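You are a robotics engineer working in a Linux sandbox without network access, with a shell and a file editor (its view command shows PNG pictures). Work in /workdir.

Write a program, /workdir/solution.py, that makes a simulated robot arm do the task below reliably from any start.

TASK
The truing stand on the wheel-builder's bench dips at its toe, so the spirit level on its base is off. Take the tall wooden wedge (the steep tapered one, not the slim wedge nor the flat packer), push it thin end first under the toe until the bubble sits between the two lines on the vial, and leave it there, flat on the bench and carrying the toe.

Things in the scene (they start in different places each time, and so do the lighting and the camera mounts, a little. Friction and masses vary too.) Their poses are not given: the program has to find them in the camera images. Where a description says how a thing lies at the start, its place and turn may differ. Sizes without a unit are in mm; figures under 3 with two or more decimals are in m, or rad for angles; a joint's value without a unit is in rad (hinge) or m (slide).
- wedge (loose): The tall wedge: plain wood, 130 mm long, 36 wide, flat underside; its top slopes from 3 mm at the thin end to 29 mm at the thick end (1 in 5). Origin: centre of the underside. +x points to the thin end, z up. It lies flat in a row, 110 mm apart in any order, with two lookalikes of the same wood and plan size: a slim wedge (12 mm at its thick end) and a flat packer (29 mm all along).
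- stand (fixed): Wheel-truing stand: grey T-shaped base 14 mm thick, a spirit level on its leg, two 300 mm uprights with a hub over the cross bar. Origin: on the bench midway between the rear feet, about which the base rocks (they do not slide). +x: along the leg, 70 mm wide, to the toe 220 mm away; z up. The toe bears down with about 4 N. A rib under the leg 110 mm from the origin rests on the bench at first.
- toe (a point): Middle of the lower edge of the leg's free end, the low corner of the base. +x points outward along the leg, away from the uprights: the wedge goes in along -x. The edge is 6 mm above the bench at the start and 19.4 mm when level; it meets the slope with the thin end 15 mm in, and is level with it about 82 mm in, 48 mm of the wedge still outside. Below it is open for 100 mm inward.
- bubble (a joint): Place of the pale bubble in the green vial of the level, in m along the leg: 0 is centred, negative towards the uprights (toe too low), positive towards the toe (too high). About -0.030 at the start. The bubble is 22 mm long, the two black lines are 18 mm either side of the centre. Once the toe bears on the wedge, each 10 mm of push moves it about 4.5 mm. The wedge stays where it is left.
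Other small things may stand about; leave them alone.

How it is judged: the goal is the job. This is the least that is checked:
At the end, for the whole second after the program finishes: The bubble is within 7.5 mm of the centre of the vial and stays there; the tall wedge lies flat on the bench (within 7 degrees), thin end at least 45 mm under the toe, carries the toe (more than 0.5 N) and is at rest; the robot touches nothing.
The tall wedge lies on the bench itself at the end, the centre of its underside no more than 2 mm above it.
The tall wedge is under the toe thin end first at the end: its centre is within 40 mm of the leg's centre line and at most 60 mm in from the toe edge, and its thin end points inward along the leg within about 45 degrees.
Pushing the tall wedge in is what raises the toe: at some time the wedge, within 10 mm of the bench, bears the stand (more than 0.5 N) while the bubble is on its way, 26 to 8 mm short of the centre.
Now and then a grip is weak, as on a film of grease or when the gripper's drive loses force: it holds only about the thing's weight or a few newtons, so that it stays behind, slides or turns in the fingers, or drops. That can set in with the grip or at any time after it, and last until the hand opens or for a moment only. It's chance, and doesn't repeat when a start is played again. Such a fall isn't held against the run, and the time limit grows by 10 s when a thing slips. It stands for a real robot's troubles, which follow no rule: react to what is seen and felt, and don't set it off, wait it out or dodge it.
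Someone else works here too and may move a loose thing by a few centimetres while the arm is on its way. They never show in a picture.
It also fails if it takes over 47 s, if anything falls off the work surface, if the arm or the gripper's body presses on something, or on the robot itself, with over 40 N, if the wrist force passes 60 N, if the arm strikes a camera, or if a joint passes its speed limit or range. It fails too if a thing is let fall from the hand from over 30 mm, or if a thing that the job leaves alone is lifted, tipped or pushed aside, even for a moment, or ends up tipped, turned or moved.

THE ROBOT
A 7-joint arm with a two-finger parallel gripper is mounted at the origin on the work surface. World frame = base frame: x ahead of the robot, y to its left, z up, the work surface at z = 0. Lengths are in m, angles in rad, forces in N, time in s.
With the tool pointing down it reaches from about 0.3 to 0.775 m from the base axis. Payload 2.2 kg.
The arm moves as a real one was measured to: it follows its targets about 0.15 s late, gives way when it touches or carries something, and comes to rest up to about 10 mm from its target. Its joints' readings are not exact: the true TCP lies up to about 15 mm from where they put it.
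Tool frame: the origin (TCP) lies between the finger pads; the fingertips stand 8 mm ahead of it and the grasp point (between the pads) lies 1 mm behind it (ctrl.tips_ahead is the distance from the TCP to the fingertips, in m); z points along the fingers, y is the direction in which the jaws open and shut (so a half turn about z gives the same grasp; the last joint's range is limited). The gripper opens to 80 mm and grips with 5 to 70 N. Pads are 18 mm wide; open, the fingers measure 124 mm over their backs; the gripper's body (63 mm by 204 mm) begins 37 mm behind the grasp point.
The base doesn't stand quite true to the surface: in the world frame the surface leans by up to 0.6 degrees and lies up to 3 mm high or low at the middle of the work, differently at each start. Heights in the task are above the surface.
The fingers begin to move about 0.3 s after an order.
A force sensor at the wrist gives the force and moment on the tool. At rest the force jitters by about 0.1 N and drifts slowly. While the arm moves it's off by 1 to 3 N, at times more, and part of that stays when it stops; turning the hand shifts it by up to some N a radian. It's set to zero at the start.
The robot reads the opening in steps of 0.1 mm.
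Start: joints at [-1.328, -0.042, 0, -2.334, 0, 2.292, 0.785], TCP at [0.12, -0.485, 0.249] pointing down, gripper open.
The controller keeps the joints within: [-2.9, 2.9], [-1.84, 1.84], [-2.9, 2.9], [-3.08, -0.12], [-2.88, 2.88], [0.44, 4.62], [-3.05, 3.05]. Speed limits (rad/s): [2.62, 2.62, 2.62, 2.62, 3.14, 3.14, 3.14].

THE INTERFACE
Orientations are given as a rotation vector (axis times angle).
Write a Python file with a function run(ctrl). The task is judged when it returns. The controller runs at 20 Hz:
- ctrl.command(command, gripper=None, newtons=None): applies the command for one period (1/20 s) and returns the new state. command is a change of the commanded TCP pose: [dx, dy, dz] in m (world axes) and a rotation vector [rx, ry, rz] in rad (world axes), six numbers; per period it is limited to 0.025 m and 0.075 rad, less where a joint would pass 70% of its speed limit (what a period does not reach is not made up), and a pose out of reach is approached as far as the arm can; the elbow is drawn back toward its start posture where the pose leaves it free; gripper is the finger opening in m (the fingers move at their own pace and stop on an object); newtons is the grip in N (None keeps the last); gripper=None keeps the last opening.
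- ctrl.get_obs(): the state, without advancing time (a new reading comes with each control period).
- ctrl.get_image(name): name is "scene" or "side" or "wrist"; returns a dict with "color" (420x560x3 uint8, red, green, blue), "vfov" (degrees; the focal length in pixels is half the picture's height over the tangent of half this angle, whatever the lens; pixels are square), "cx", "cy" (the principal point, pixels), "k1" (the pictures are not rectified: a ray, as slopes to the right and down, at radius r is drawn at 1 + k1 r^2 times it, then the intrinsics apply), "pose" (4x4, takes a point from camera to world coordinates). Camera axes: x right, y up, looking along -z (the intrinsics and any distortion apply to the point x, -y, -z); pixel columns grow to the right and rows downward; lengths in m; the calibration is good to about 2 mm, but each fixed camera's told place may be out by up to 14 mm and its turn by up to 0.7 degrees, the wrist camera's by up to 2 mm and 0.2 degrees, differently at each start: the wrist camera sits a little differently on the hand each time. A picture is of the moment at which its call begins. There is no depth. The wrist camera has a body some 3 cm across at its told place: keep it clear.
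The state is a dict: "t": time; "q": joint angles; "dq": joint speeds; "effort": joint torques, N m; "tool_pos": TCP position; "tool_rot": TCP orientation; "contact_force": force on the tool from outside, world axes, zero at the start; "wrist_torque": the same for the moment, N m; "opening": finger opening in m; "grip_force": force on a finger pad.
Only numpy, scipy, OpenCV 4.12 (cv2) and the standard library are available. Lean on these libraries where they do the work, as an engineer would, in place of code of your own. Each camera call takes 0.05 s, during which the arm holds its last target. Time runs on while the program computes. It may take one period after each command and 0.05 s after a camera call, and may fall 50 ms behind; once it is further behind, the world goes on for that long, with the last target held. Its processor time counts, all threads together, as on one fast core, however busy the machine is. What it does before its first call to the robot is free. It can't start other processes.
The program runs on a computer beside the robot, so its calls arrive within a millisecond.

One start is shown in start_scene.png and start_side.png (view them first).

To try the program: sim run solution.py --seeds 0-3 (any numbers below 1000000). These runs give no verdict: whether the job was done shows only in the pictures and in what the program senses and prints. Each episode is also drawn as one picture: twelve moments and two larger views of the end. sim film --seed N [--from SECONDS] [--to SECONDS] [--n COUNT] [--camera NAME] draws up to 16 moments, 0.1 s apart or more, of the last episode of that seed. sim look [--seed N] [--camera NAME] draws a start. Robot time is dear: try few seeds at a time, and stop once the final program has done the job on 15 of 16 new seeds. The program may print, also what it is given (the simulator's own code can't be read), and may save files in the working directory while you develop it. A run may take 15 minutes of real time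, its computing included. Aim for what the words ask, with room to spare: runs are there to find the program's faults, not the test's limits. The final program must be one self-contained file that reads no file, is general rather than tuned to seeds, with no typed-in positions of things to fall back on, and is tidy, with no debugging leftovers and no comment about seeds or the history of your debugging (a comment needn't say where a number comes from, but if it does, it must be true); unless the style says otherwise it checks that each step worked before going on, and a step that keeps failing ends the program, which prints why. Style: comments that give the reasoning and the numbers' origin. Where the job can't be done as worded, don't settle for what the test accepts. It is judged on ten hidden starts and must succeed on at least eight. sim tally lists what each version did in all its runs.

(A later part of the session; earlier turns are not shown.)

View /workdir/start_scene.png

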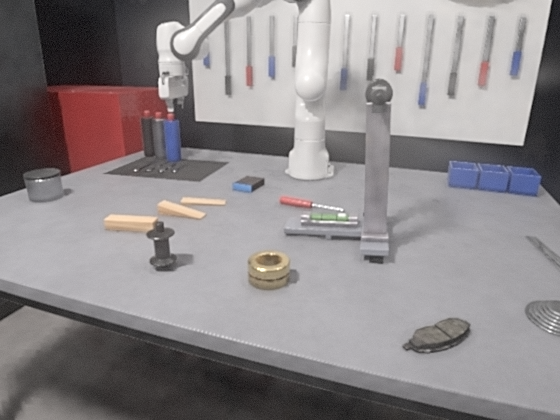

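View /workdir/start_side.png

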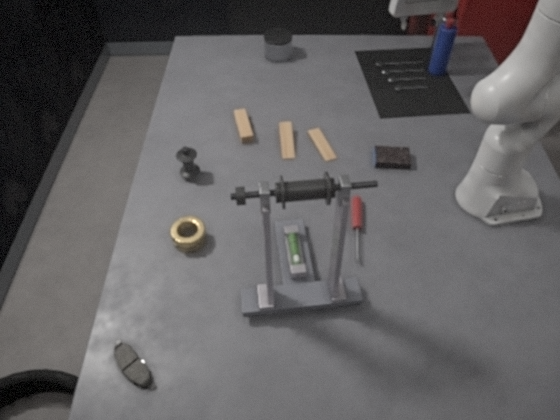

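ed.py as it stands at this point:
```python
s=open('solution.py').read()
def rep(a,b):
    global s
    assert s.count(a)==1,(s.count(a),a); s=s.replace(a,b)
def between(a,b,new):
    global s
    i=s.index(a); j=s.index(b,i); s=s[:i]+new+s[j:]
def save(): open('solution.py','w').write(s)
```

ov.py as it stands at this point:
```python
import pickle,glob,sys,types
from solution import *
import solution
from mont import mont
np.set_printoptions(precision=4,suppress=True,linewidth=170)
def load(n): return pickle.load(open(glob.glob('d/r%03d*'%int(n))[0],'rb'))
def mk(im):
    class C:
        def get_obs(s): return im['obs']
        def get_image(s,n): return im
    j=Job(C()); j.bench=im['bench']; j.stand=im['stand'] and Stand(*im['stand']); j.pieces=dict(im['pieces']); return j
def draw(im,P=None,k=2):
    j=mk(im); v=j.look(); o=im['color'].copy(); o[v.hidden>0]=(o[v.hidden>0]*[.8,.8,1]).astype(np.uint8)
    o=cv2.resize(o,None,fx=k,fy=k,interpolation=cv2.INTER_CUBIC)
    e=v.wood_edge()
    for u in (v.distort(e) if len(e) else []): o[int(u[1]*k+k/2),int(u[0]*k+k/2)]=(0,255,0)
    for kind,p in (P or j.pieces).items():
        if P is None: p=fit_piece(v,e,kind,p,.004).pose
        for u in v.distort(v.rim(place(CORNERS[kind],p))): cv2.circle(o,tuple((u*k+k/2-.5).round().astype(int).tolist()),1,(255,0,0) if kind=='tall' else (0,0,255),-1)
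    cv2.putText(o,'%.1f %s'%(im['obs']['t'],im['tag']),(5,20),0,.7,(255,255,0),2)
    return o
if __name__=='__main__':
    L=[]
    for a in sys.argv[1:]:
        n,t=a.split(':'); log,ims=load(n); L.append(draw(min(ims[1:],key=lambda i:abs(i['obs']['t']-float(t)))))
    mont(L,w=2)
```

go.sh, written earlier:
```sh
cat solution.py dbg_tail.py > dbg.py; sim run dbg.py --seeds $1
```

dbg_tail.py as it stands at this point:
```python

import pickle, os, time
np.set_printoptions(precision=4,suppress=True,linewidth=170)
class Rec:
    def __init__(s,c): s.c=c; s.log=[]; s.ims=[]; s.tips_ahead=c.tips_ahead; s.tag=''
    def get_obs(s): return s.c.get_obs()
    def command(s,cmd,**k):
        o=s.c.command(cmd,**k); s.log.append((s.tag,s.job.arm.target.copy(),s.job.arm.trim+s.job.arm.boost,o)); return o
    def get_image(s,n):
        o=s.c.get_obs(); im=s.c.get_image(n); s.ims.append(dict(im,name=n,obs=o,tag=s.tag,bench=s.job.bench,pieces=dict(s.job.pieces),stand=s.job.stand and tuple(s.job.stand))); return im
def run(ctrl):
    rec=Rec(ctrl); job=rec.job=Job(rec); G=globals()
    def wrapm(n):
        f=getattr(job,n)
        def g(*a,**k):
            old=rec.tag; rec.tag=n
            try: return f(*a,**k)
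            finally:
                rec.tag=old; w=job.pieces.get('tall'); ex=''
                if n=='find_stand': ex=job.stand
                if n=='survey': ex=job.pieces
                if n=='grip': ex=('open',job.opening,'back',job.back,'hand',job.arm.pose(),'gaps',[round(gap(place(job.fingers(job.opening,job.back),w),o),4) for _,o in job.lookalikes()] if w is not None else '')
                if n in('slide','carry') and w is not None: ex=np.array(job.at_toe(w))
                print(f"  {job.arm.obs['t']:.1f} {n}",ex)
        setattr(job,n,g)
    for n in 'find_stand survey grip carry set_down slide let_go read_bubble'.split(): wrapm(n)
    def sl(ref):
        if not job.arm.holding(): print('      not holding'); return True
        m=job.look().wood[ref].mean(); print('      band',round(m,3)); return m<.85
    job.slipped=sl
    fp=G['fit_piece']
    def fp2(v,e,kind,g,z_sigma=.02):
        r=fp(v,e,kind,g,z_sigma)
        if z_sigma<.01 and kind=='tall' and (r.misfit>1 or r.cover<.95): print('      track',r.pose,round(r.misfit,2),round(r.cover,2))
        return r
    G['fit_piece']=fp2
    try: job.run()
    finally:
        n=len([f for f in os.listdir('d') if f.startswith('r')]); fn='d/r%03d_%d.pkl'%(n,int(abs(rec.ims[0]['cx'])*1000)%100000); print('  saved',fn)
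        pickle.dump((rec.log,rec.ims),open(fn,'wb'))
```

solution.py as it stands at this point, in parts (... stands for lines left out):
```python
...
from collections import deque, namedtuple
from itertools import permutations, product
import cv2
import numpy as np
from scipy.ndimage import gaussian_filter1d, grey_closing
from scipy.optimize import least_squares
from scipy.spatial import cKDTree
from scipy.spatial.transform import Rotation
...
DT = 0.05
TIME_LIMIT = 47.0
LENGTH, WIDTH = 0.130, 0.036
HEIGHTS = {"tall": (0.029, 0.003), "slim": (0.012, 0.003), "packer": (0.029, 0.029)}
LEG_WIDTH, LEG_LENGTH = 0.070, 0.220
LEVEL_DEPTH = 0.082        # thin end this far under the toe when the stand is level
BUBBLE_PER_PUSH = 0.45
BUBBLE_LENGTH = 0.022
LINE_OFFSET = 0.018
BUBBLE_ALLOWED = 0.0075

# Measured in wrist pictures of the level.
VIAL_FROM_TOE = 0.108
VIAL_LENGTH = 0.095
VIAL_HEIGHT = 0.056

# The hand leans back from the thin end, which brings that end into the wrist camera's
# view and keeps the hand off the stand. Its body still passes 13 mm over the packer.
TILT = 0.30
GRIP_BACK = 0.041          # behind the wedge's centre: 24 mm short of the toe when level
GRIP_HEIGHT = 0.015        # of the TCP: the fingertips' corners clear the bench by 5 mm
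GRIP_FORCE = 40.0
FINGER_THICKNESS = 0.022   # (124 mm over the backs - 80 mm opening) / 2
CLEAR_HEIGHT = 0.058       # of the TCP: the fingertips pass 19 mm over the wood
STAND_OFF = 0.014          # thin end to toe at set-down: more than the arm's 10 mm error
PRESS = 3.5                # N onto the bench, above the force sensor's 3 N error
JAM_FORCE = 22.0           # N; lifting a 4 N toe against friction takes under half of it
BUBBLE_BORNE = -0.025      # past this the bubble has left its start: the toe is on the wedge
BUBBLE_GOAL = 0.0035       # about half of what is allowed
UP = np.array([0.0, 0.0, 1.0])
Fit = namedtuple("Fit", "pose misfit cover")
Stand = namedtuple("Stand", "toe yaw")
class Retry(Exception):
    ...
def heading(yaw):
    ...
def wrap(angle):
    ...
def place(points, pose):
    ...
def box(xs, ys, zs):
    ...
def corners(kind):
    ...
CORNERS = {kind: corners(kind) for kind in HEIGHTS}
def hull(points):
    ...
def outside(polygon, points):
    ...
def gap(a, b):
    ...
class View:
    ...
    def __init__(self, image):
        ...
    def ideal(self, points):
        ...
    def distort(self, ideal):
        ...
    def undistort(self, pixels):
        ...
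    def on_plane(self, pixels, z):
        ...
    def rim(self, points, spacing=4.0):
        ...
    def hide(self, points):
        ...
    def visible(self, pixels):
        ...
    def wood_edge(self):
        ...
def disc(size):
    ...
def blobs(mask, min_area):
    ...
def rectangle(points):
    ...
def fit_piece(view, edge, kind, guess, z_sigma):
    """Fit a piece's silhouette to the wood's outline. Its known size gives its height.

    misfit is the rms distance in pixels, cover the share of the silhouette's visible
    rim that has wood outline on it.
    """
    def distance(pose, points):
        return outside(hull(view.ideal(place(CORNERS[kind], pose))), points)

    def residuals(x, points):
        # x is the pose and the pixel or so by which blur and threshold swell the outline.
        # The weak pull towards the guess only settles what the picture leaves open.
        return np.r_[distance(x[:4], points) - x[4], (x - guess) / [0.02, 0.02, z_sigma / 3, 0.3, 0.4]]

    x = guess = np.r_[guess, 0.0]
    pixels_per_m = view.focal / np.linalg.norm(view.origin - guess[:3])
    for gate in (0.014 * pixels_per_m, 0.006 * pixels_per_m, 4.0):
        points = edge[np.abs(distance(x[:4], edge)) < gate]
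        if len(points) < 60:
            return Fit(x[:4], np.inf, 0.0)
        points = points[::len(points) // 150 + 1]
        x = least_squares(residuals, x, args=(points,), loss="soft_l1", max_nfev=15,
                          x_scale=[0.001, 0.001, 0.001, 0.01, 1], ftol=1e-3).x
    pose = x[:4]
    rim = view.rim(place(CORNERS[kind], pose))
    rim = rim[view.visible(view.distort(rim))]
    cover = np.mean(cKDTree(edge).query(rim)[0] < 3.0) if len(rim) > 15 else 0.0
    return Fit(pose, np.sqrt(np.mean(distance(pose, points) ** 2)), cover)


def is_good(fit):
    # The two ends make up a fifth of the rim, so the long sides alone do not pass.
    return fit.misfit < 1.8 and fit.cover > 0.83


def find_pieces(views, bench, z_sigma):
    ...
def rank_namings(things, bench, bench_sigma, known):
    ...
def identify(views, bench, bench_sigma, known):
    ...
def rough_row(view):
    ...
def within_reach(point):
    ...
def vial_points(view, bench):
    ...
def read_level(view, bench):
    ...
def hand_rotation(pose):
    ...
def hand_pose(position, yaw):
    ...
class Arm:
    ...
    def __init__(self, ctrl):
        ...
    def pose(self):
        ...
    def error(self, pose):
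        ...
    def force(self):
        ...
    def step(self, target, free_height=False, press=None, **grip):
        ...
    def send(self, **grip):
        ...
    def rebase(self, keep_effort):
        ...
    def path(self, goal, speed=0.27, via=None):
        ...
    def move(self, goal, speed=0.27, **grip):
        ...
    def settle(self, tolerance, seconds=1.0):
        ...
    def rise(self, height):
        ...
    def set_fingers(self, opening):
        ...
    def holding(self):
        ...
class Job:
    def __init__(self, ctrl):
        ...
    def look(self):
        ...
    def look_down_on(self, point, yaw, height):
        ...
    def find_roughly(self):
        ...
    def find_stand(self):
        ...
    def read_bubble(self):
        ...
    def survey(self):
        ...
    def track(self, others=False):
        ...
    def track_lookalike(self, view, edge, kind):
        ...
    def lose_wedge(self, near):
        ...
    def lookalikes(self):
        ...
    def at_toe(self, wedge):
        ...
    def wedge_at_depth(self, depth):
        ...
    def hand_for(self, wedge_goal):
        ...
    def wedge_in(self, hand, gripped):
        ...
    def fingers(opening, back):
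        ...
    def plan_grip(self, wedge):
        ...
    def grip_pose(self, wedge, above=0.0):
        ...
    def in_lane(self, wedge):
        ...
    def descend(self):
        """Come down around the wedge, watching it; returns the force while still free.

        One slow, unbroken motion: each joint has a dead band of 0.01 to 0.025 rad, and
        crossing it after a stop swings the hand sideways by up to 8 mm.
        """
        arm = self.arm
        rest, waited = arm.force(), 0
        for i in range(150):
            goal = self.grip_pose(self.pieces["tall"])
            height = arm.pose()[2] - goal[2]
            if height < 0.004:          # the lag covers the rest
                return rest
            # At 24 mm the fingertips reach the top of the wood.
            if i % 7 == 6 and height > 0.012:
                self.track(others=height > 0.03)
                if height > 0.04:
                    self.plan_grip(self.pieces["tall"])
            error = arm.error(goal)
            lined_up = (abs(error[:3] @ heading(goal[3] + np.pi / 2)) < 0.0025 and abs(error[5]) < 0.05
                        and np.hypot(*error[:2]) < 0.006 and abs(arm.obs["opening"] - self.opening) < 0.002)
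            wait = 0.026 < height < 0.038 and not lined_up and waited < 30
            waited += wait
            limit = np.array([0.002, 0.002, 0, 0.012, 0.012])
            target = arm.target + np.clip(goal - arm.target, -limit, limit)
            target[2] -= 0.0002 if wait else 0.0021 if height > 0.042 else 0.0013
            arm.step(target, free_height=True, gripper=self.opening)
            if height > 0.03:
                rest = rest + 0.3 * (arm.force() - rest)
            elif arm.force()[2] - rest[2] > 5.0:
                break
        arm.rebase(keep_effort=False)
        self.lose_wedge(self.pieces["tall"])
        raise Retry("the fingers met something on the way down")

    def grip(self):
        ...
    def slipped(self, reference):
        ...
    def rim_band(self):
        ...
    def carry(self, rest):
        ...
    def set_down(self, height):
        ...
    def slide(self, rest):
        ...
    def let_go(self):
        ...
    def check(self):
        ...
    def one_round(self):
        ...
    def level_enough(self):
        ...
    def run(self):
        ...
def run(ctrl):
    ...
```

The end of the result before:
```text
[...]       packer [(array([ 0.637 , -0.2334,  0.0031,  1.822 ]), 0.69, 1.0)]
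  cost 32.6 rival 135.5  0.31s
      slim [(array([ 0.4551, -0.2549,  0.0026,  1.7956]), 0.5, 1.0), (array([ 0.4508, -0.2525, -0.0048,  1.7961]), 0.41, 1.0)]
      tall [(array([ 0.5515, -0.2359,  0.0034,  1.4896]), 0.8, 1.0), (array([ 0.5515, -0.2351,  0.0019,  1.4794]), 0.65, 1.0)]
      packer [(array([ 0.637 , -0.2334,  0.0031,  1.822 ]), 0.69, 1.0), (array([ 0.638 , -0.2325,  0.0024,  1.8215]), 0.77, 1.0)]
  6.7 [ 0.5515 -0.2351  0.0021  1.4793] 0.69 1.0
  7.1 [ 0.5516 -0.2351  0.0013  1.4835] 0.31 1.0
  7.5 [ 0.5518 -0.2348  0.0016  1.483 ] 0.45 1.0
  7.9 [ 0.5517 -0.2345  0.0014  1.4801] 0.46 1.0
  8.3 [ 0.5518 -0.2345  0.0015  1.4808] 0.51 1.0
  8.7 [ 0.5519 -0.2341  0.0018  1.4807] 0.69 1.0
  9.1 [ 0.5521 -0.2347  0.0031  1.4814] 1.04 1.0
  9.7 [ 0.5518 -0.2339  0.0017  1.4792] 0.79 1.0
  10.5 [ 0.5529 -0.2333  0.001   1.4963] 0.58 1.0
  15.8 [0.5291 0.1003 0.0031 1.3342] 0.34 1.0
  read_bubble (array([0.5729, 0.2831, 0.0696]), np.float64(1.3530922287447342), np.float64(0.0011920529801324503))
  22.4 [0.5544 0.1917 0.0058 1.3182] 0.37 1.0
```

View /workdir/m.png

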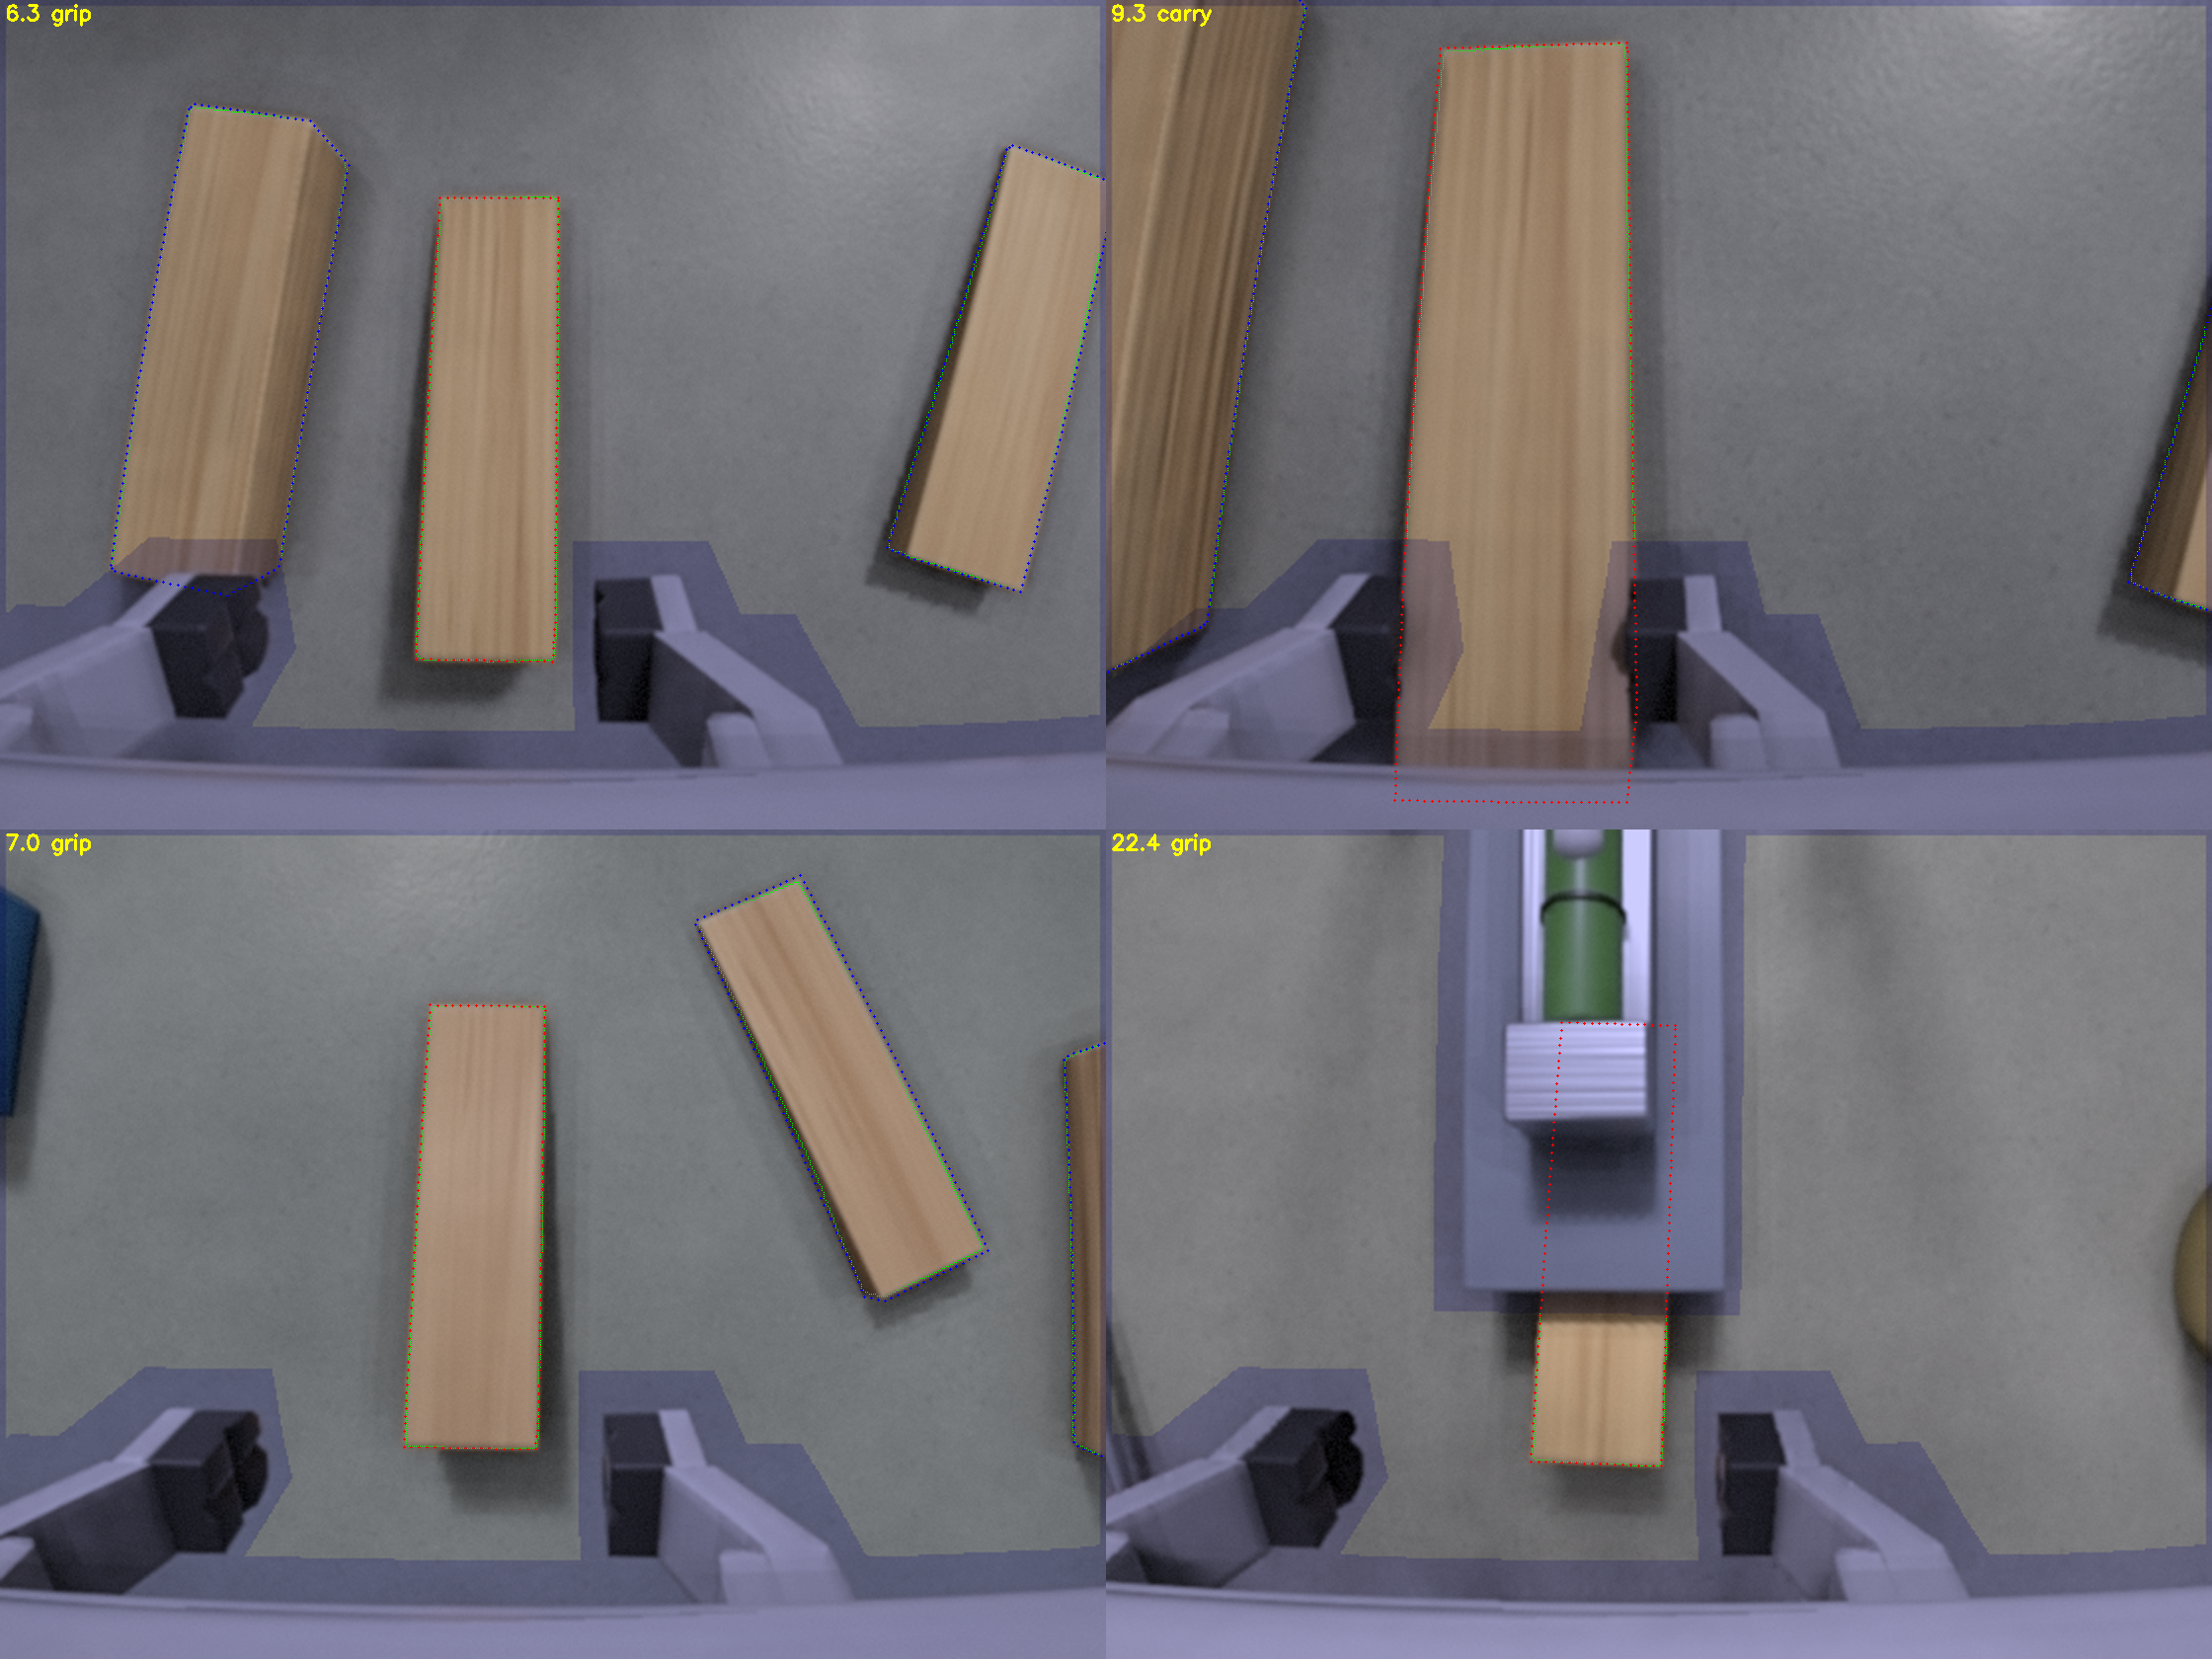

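```bash
cd /workdir; python3 - <<'E'
from ed import *
rep('''# Measured in wrist pictures of the level.
VIAL_FROM_TOE = 0.108''','''# Measured in wrist pictures of the level; the first trimmed by 3 mm to centre the bubble.
VIAL_FROM_TOE = 0.105''')
rep("return fit.misfit < 1.8 and fit.cover > 0.83","return fit.misfit < 2.4 and fit.cover > 0.83")
rep("    for gate in (0.014 * pixels_per_m, 0.006 * pixels_per_m, 4.0):","    near = max(3.0, 0.0015 * pixels_per_m)\n    for gate in (0.014 * pixels_per_m, 0.006 * pixels_per_m, near + 1):")
rep("query(rim)[0] < 3.0)","query(rim)[0] < near)")
rep('''        rest, waited = arm.force(), 0
        for i in range(150):
            goal = self.grip_pose(self.pieces["tall"])
''','''        rest, waited, bench = arm.force(), 0, self.bench
        for i in range(150):
            goal = self.grip_pose(self.pieces["tall"])
            goal[2] = bench + GRIP_HEIGHT       # lower down the thick end is out of view, and the scale unsure
''')
rep('''                if height > 0.04:
                    self.plan_grip(self.pieces["tall"])
''','''                if height > 0.04:
                    bench = self.bench
                    self.plan_grip(self.pieces["tall"])
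''')
save()
d=open('dbg_tail.py').read()
d=d.replace("r.misfit>1 or","r.misfit>1.6 or").replace("def fp2(v,e,kind,g,z_sigma=.02)","def fp2(v,e,kind,g,z_sigma)").replace("z_sigma<.01 and","z_sigma<.005 and")
d=d.replace("    fp=G['fit_piece']","""    rn=G['rank_namings']
    def rn2(*a):
        r=rn(*a); print('      naming',len(a[0]),round(r[0][0],1),round(next(c for c,nm in r if nm.get('tall') is not r[0][1].get('tall')),1)); return r
    G['rank_namings']=rn2
    fp=G['fit_piece']""").replace("[round(gap(place(job.fingers(job.opening,job.back),w),o),4) for","[round(float(gap(place(job.fingers(job.opening,job.back),w),o)),4) for").replace("ex=job.stand","ex=np.r_[job.stand.toe,job.stand.yaw] if job.stand else None")
d=d.replace("'d/r%03d_%d.pkl'%(n,int(abs(rec.ims[0]['cx'])*1000)%100000)","'d/r%03d_%d.pkl'%(n,int(job.arm.obs['t']*100))")
open('dbg_tail.py','w').write(d)
E
sh go.sh 1; sh go.sh 4-6
```

```text
seed 1: ran (24.91 s, 0.26 s of it while the program computed)
  peaks (forces smoothed over 0.04 s; joint_speed as a share of its limit): {'wrist_N': 9.36, 'joint_speed': 0.39}
  printed:
      3.6 find_stand [0.5327 0.1699 0.0637 1.8224]
          naming 3 29.9 183.0
      7.3 survey {'slim': array([ 0.6552, -0.2133,  0.0061,  1.6248]), 'tall': array([ 0.4179, -0.2114,  0.002 ,  1.5969]), 'packer': array([ 0.5011, -0.1877,  0.0025,  4.6198])}
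      12.1 grip ('open', 0.055, 'back', 0.041, 'hand', array([ 0.4212, -0.2495,  0.0186,  1.5989,  0.3028]), 'gaps', [0.1664, 0.01])
          band 1.0
          band 1.0
      18.0 set_down 
      18.0 carry [-0.0139  0.0002  0.0023]
      20.6 slide [ 0.0811  0.0001 -0.0008]
      22.4 let_go 
      23.6 read_bubble 
    At 23.6 s the bubble is -0.2 mm from the centre.
    Done: the stand is level.
      saved d/r004_2355.pkl
seed 1 drawn, picture: /workdir/pics/film_7_1.png
1 run
seed 4: ran (23.35 s, 0.3 s of it while the program computed)
  peaks (forces smoothed over 0.04 s; joint_speed as a share of its limit): {'wrist_N': 5.73, 'joint_speed': 0.57}
  printed:
      3.5 find_stand [0.571  0.0523 0.065  1.3446]
          naming 3 48.4 157.2
      6.2 survey {'slim': array([ 0.3928, -0.2334,  0.009 ,  1.749 ]), 'packer': array([ 0.5322, -0.1894,  0.0049,  4.9217]), 'tall': array([ 0.648 , -0.1979,  0.0058,  1.7404])}
      11.3 grip ('open', 0.066, 'back', 0.041, 'hand', array([ 0.6556, -0.2392,  0.0215,  1.7165,  0.301 ]), 'gaps', [0.1835, 0.0407])
          band 1.0
          band 1.0
      16.2 set_down 
      16.2 carry [-0.0135 -0.0003 -0.0016]
      19.0 slide [ 0.0811 -0.0003 -0.0008]
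      20.8 let_go 
      22.0 read_bubble 
    At 22.0 s the bubble is -0.6 mm from the centre.
    Done: the stand is level.
      saved d/r005_2200.pkl
seed 5: ran (23.77 s, 0.28 s of it while the program computed)
  peaks (forces smoothed over 0.04 s; joint_speed as a share of its limit): {'wrist_N': 5.96, 'joint_speed': 0.47}
  printed:
      3.5 find_stand [0.5651 0.1105 0.065  1.4388]
          naming 3 121.3 236.0
      6.6 survey {'slim': array([ 0.4439, -0.2328,  0.0012,  1.5767]), 'packer': array([ 0.5138, -0.2023,  0.0031,  4.6523]), 'tall': array([ 0.6507, -0.203 ,  0.003 ,  1.3987])}
      11.8 grip ('open', 0.066, 'back', 0.041, 'hand', array([ 0.6459, -0.2425,  0.0163,  1.3882,  0.2997]), 'gaps', [0.116, 0.0568])
          band 1.0
          band 1.0
      16.8 set_down 
      16.8 carry [-0.0135 -0.0008 -0.0061]
      19.5 slide [ 0.0811 -0.0003 -0.002 ]
      21.2 let_go 
      22.4 read_bubble 
    At 22.4 s the bubble is -1.8 mm from the centre.
    Done: the stand is level.
      saved d/r007_2242.pkl
seed 6: ran (24.45 s, 0.3 s of it while the program computed)
  peaks (forces smoothed over 0.04 s; joint_speed as a share of its limit): {'wrist_N': 9.13, 'joint_speed': 0.5}
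  printed:
      3.7 find_stand [0.5165 0.0709 0.0674 1.5101]
          naming 3 82.2 208.1
      7.2 survey {'packer': array([ 0.5229, -0.2518, -0.002 ,  1.6858]), 'tall': array([ 0.6504, -0.2091,  0.0084,  1.6602]), 'slim': array([ 0.4083, -0.1895,  0.0079,  1.1589])}
      12.3 grip ('open', 0.066, 'back', 0.041, 'hand', array([ 0.6563, -0.2503,  0.0228,  1.6427,  0.2988]), 'gaps', [0.0578, 0.1408])
          band 1.0
          band 1.0
      17.2 set_down 
      17.2 carry [-0.0137 -0.0005 -0.0036]
      20.1 slide [ 0.0812  0.0013 -0.001 ]
      21.9 let_go 
      23.1 read_bubble 
    At 23.1 s the bubble is -0.7 mm from the centre.
    Done: the stand is level.
      saved d/r006_2310.pkl
seed 4 drawn, picture: /workdir/pics/film_10_4.png
seed 5 drawn, picture: /workdir/pics/film_10_5.png
seed 6 drawn, picture: /workdir/pics/film_10_6.png
3 run
```

View /workdir/pics/film_7_1.png

```bash
cd /workdir; cat > t8.py <<'E'
from ov import *
L=[]
for n in map(int,sys.argv[1:]):
    log,ims=load(n); W=[i for i in ims if i['tag']=='survey'][:2]; views=[mk(i).look() for i in W]
    r=rank_namings(find_pieces(views,0,.036),0,.012,{})
    for kk,f in r[0][1].items(): print('     ',kk,[(x.pose,round(float(x.misfit),2),round(float(x.cover),2)) for x in f])
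    for a in (0,1): L.append(draw(W[a],{k:f[a].pose for k,f in r[0][1].items()}))
mont(L,w=2)
E
python3 t8.py 7 6
```

View /workdir/m.png

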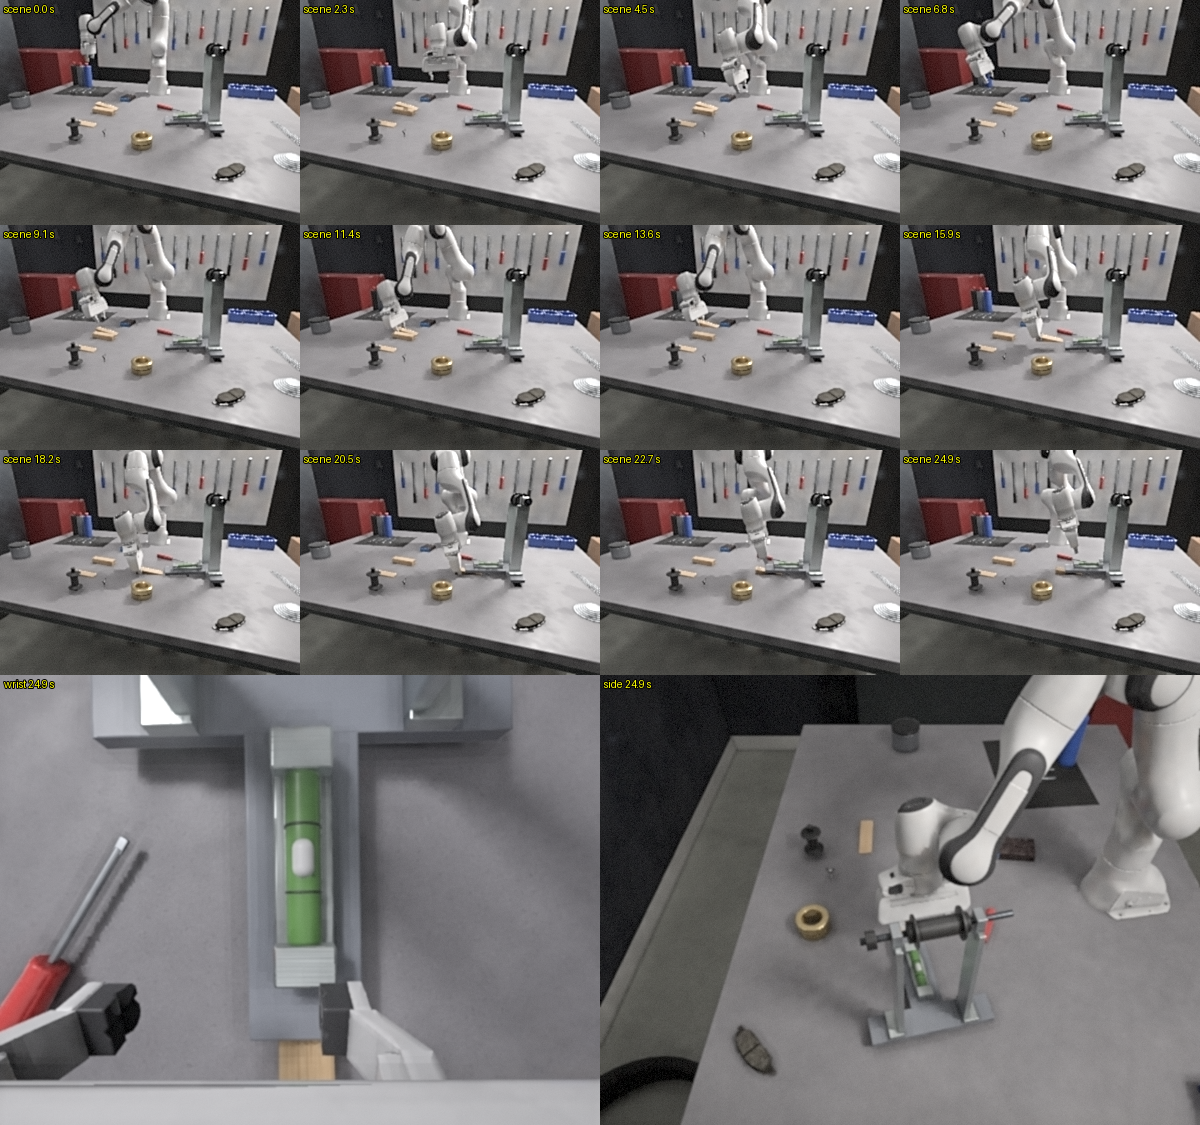

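```text
      slim [(array([ 0.4451, -0.2339,  0.0059,  1.5626]), 1.62, 0.98), (array([ 0.4439, -0.2328,  0.0012,  1.5767]), 0.41, 1.0)]
      packer [(array([ 0.5138, -0.2038,  0.0043,  4.6471]), 1.85, 0.98), (array([ 0.5138, -0.2023,  0.0031,  4.6523]), 1.49, 1.0)]
      tall [(array([ 0.6516, -0.2046,  0.002 ,  1.397 ]), 0.86, 1.0), (array([ 0.6507, -0.203 ,  0.003 ,  1.3987]), 1.17, 1.0)]
      packer [(array([ 0.5203, -0.2544,  0.0123,  1.6776]), 1.71, 0.98), (array([ 0.5229, -0.2518, -0.002 ,  1.6858]), 0.33, 1.0)]
      tall [(array([ 0.6517, -0.2108,  0.0065,  1.6536]), 0.71, 1.0), (array([ 0.6504, -0.2091,  0.0084,  1.6602]), 1.07, 1.0)]
      slim [(array([ 0.4097, -0.1911,  0.0104,  1.1549]), 1.12, 1.0), (array([ 0.4083, -0.1895,  0.0079,  1.1589]), 0.63, 1.0)]
```

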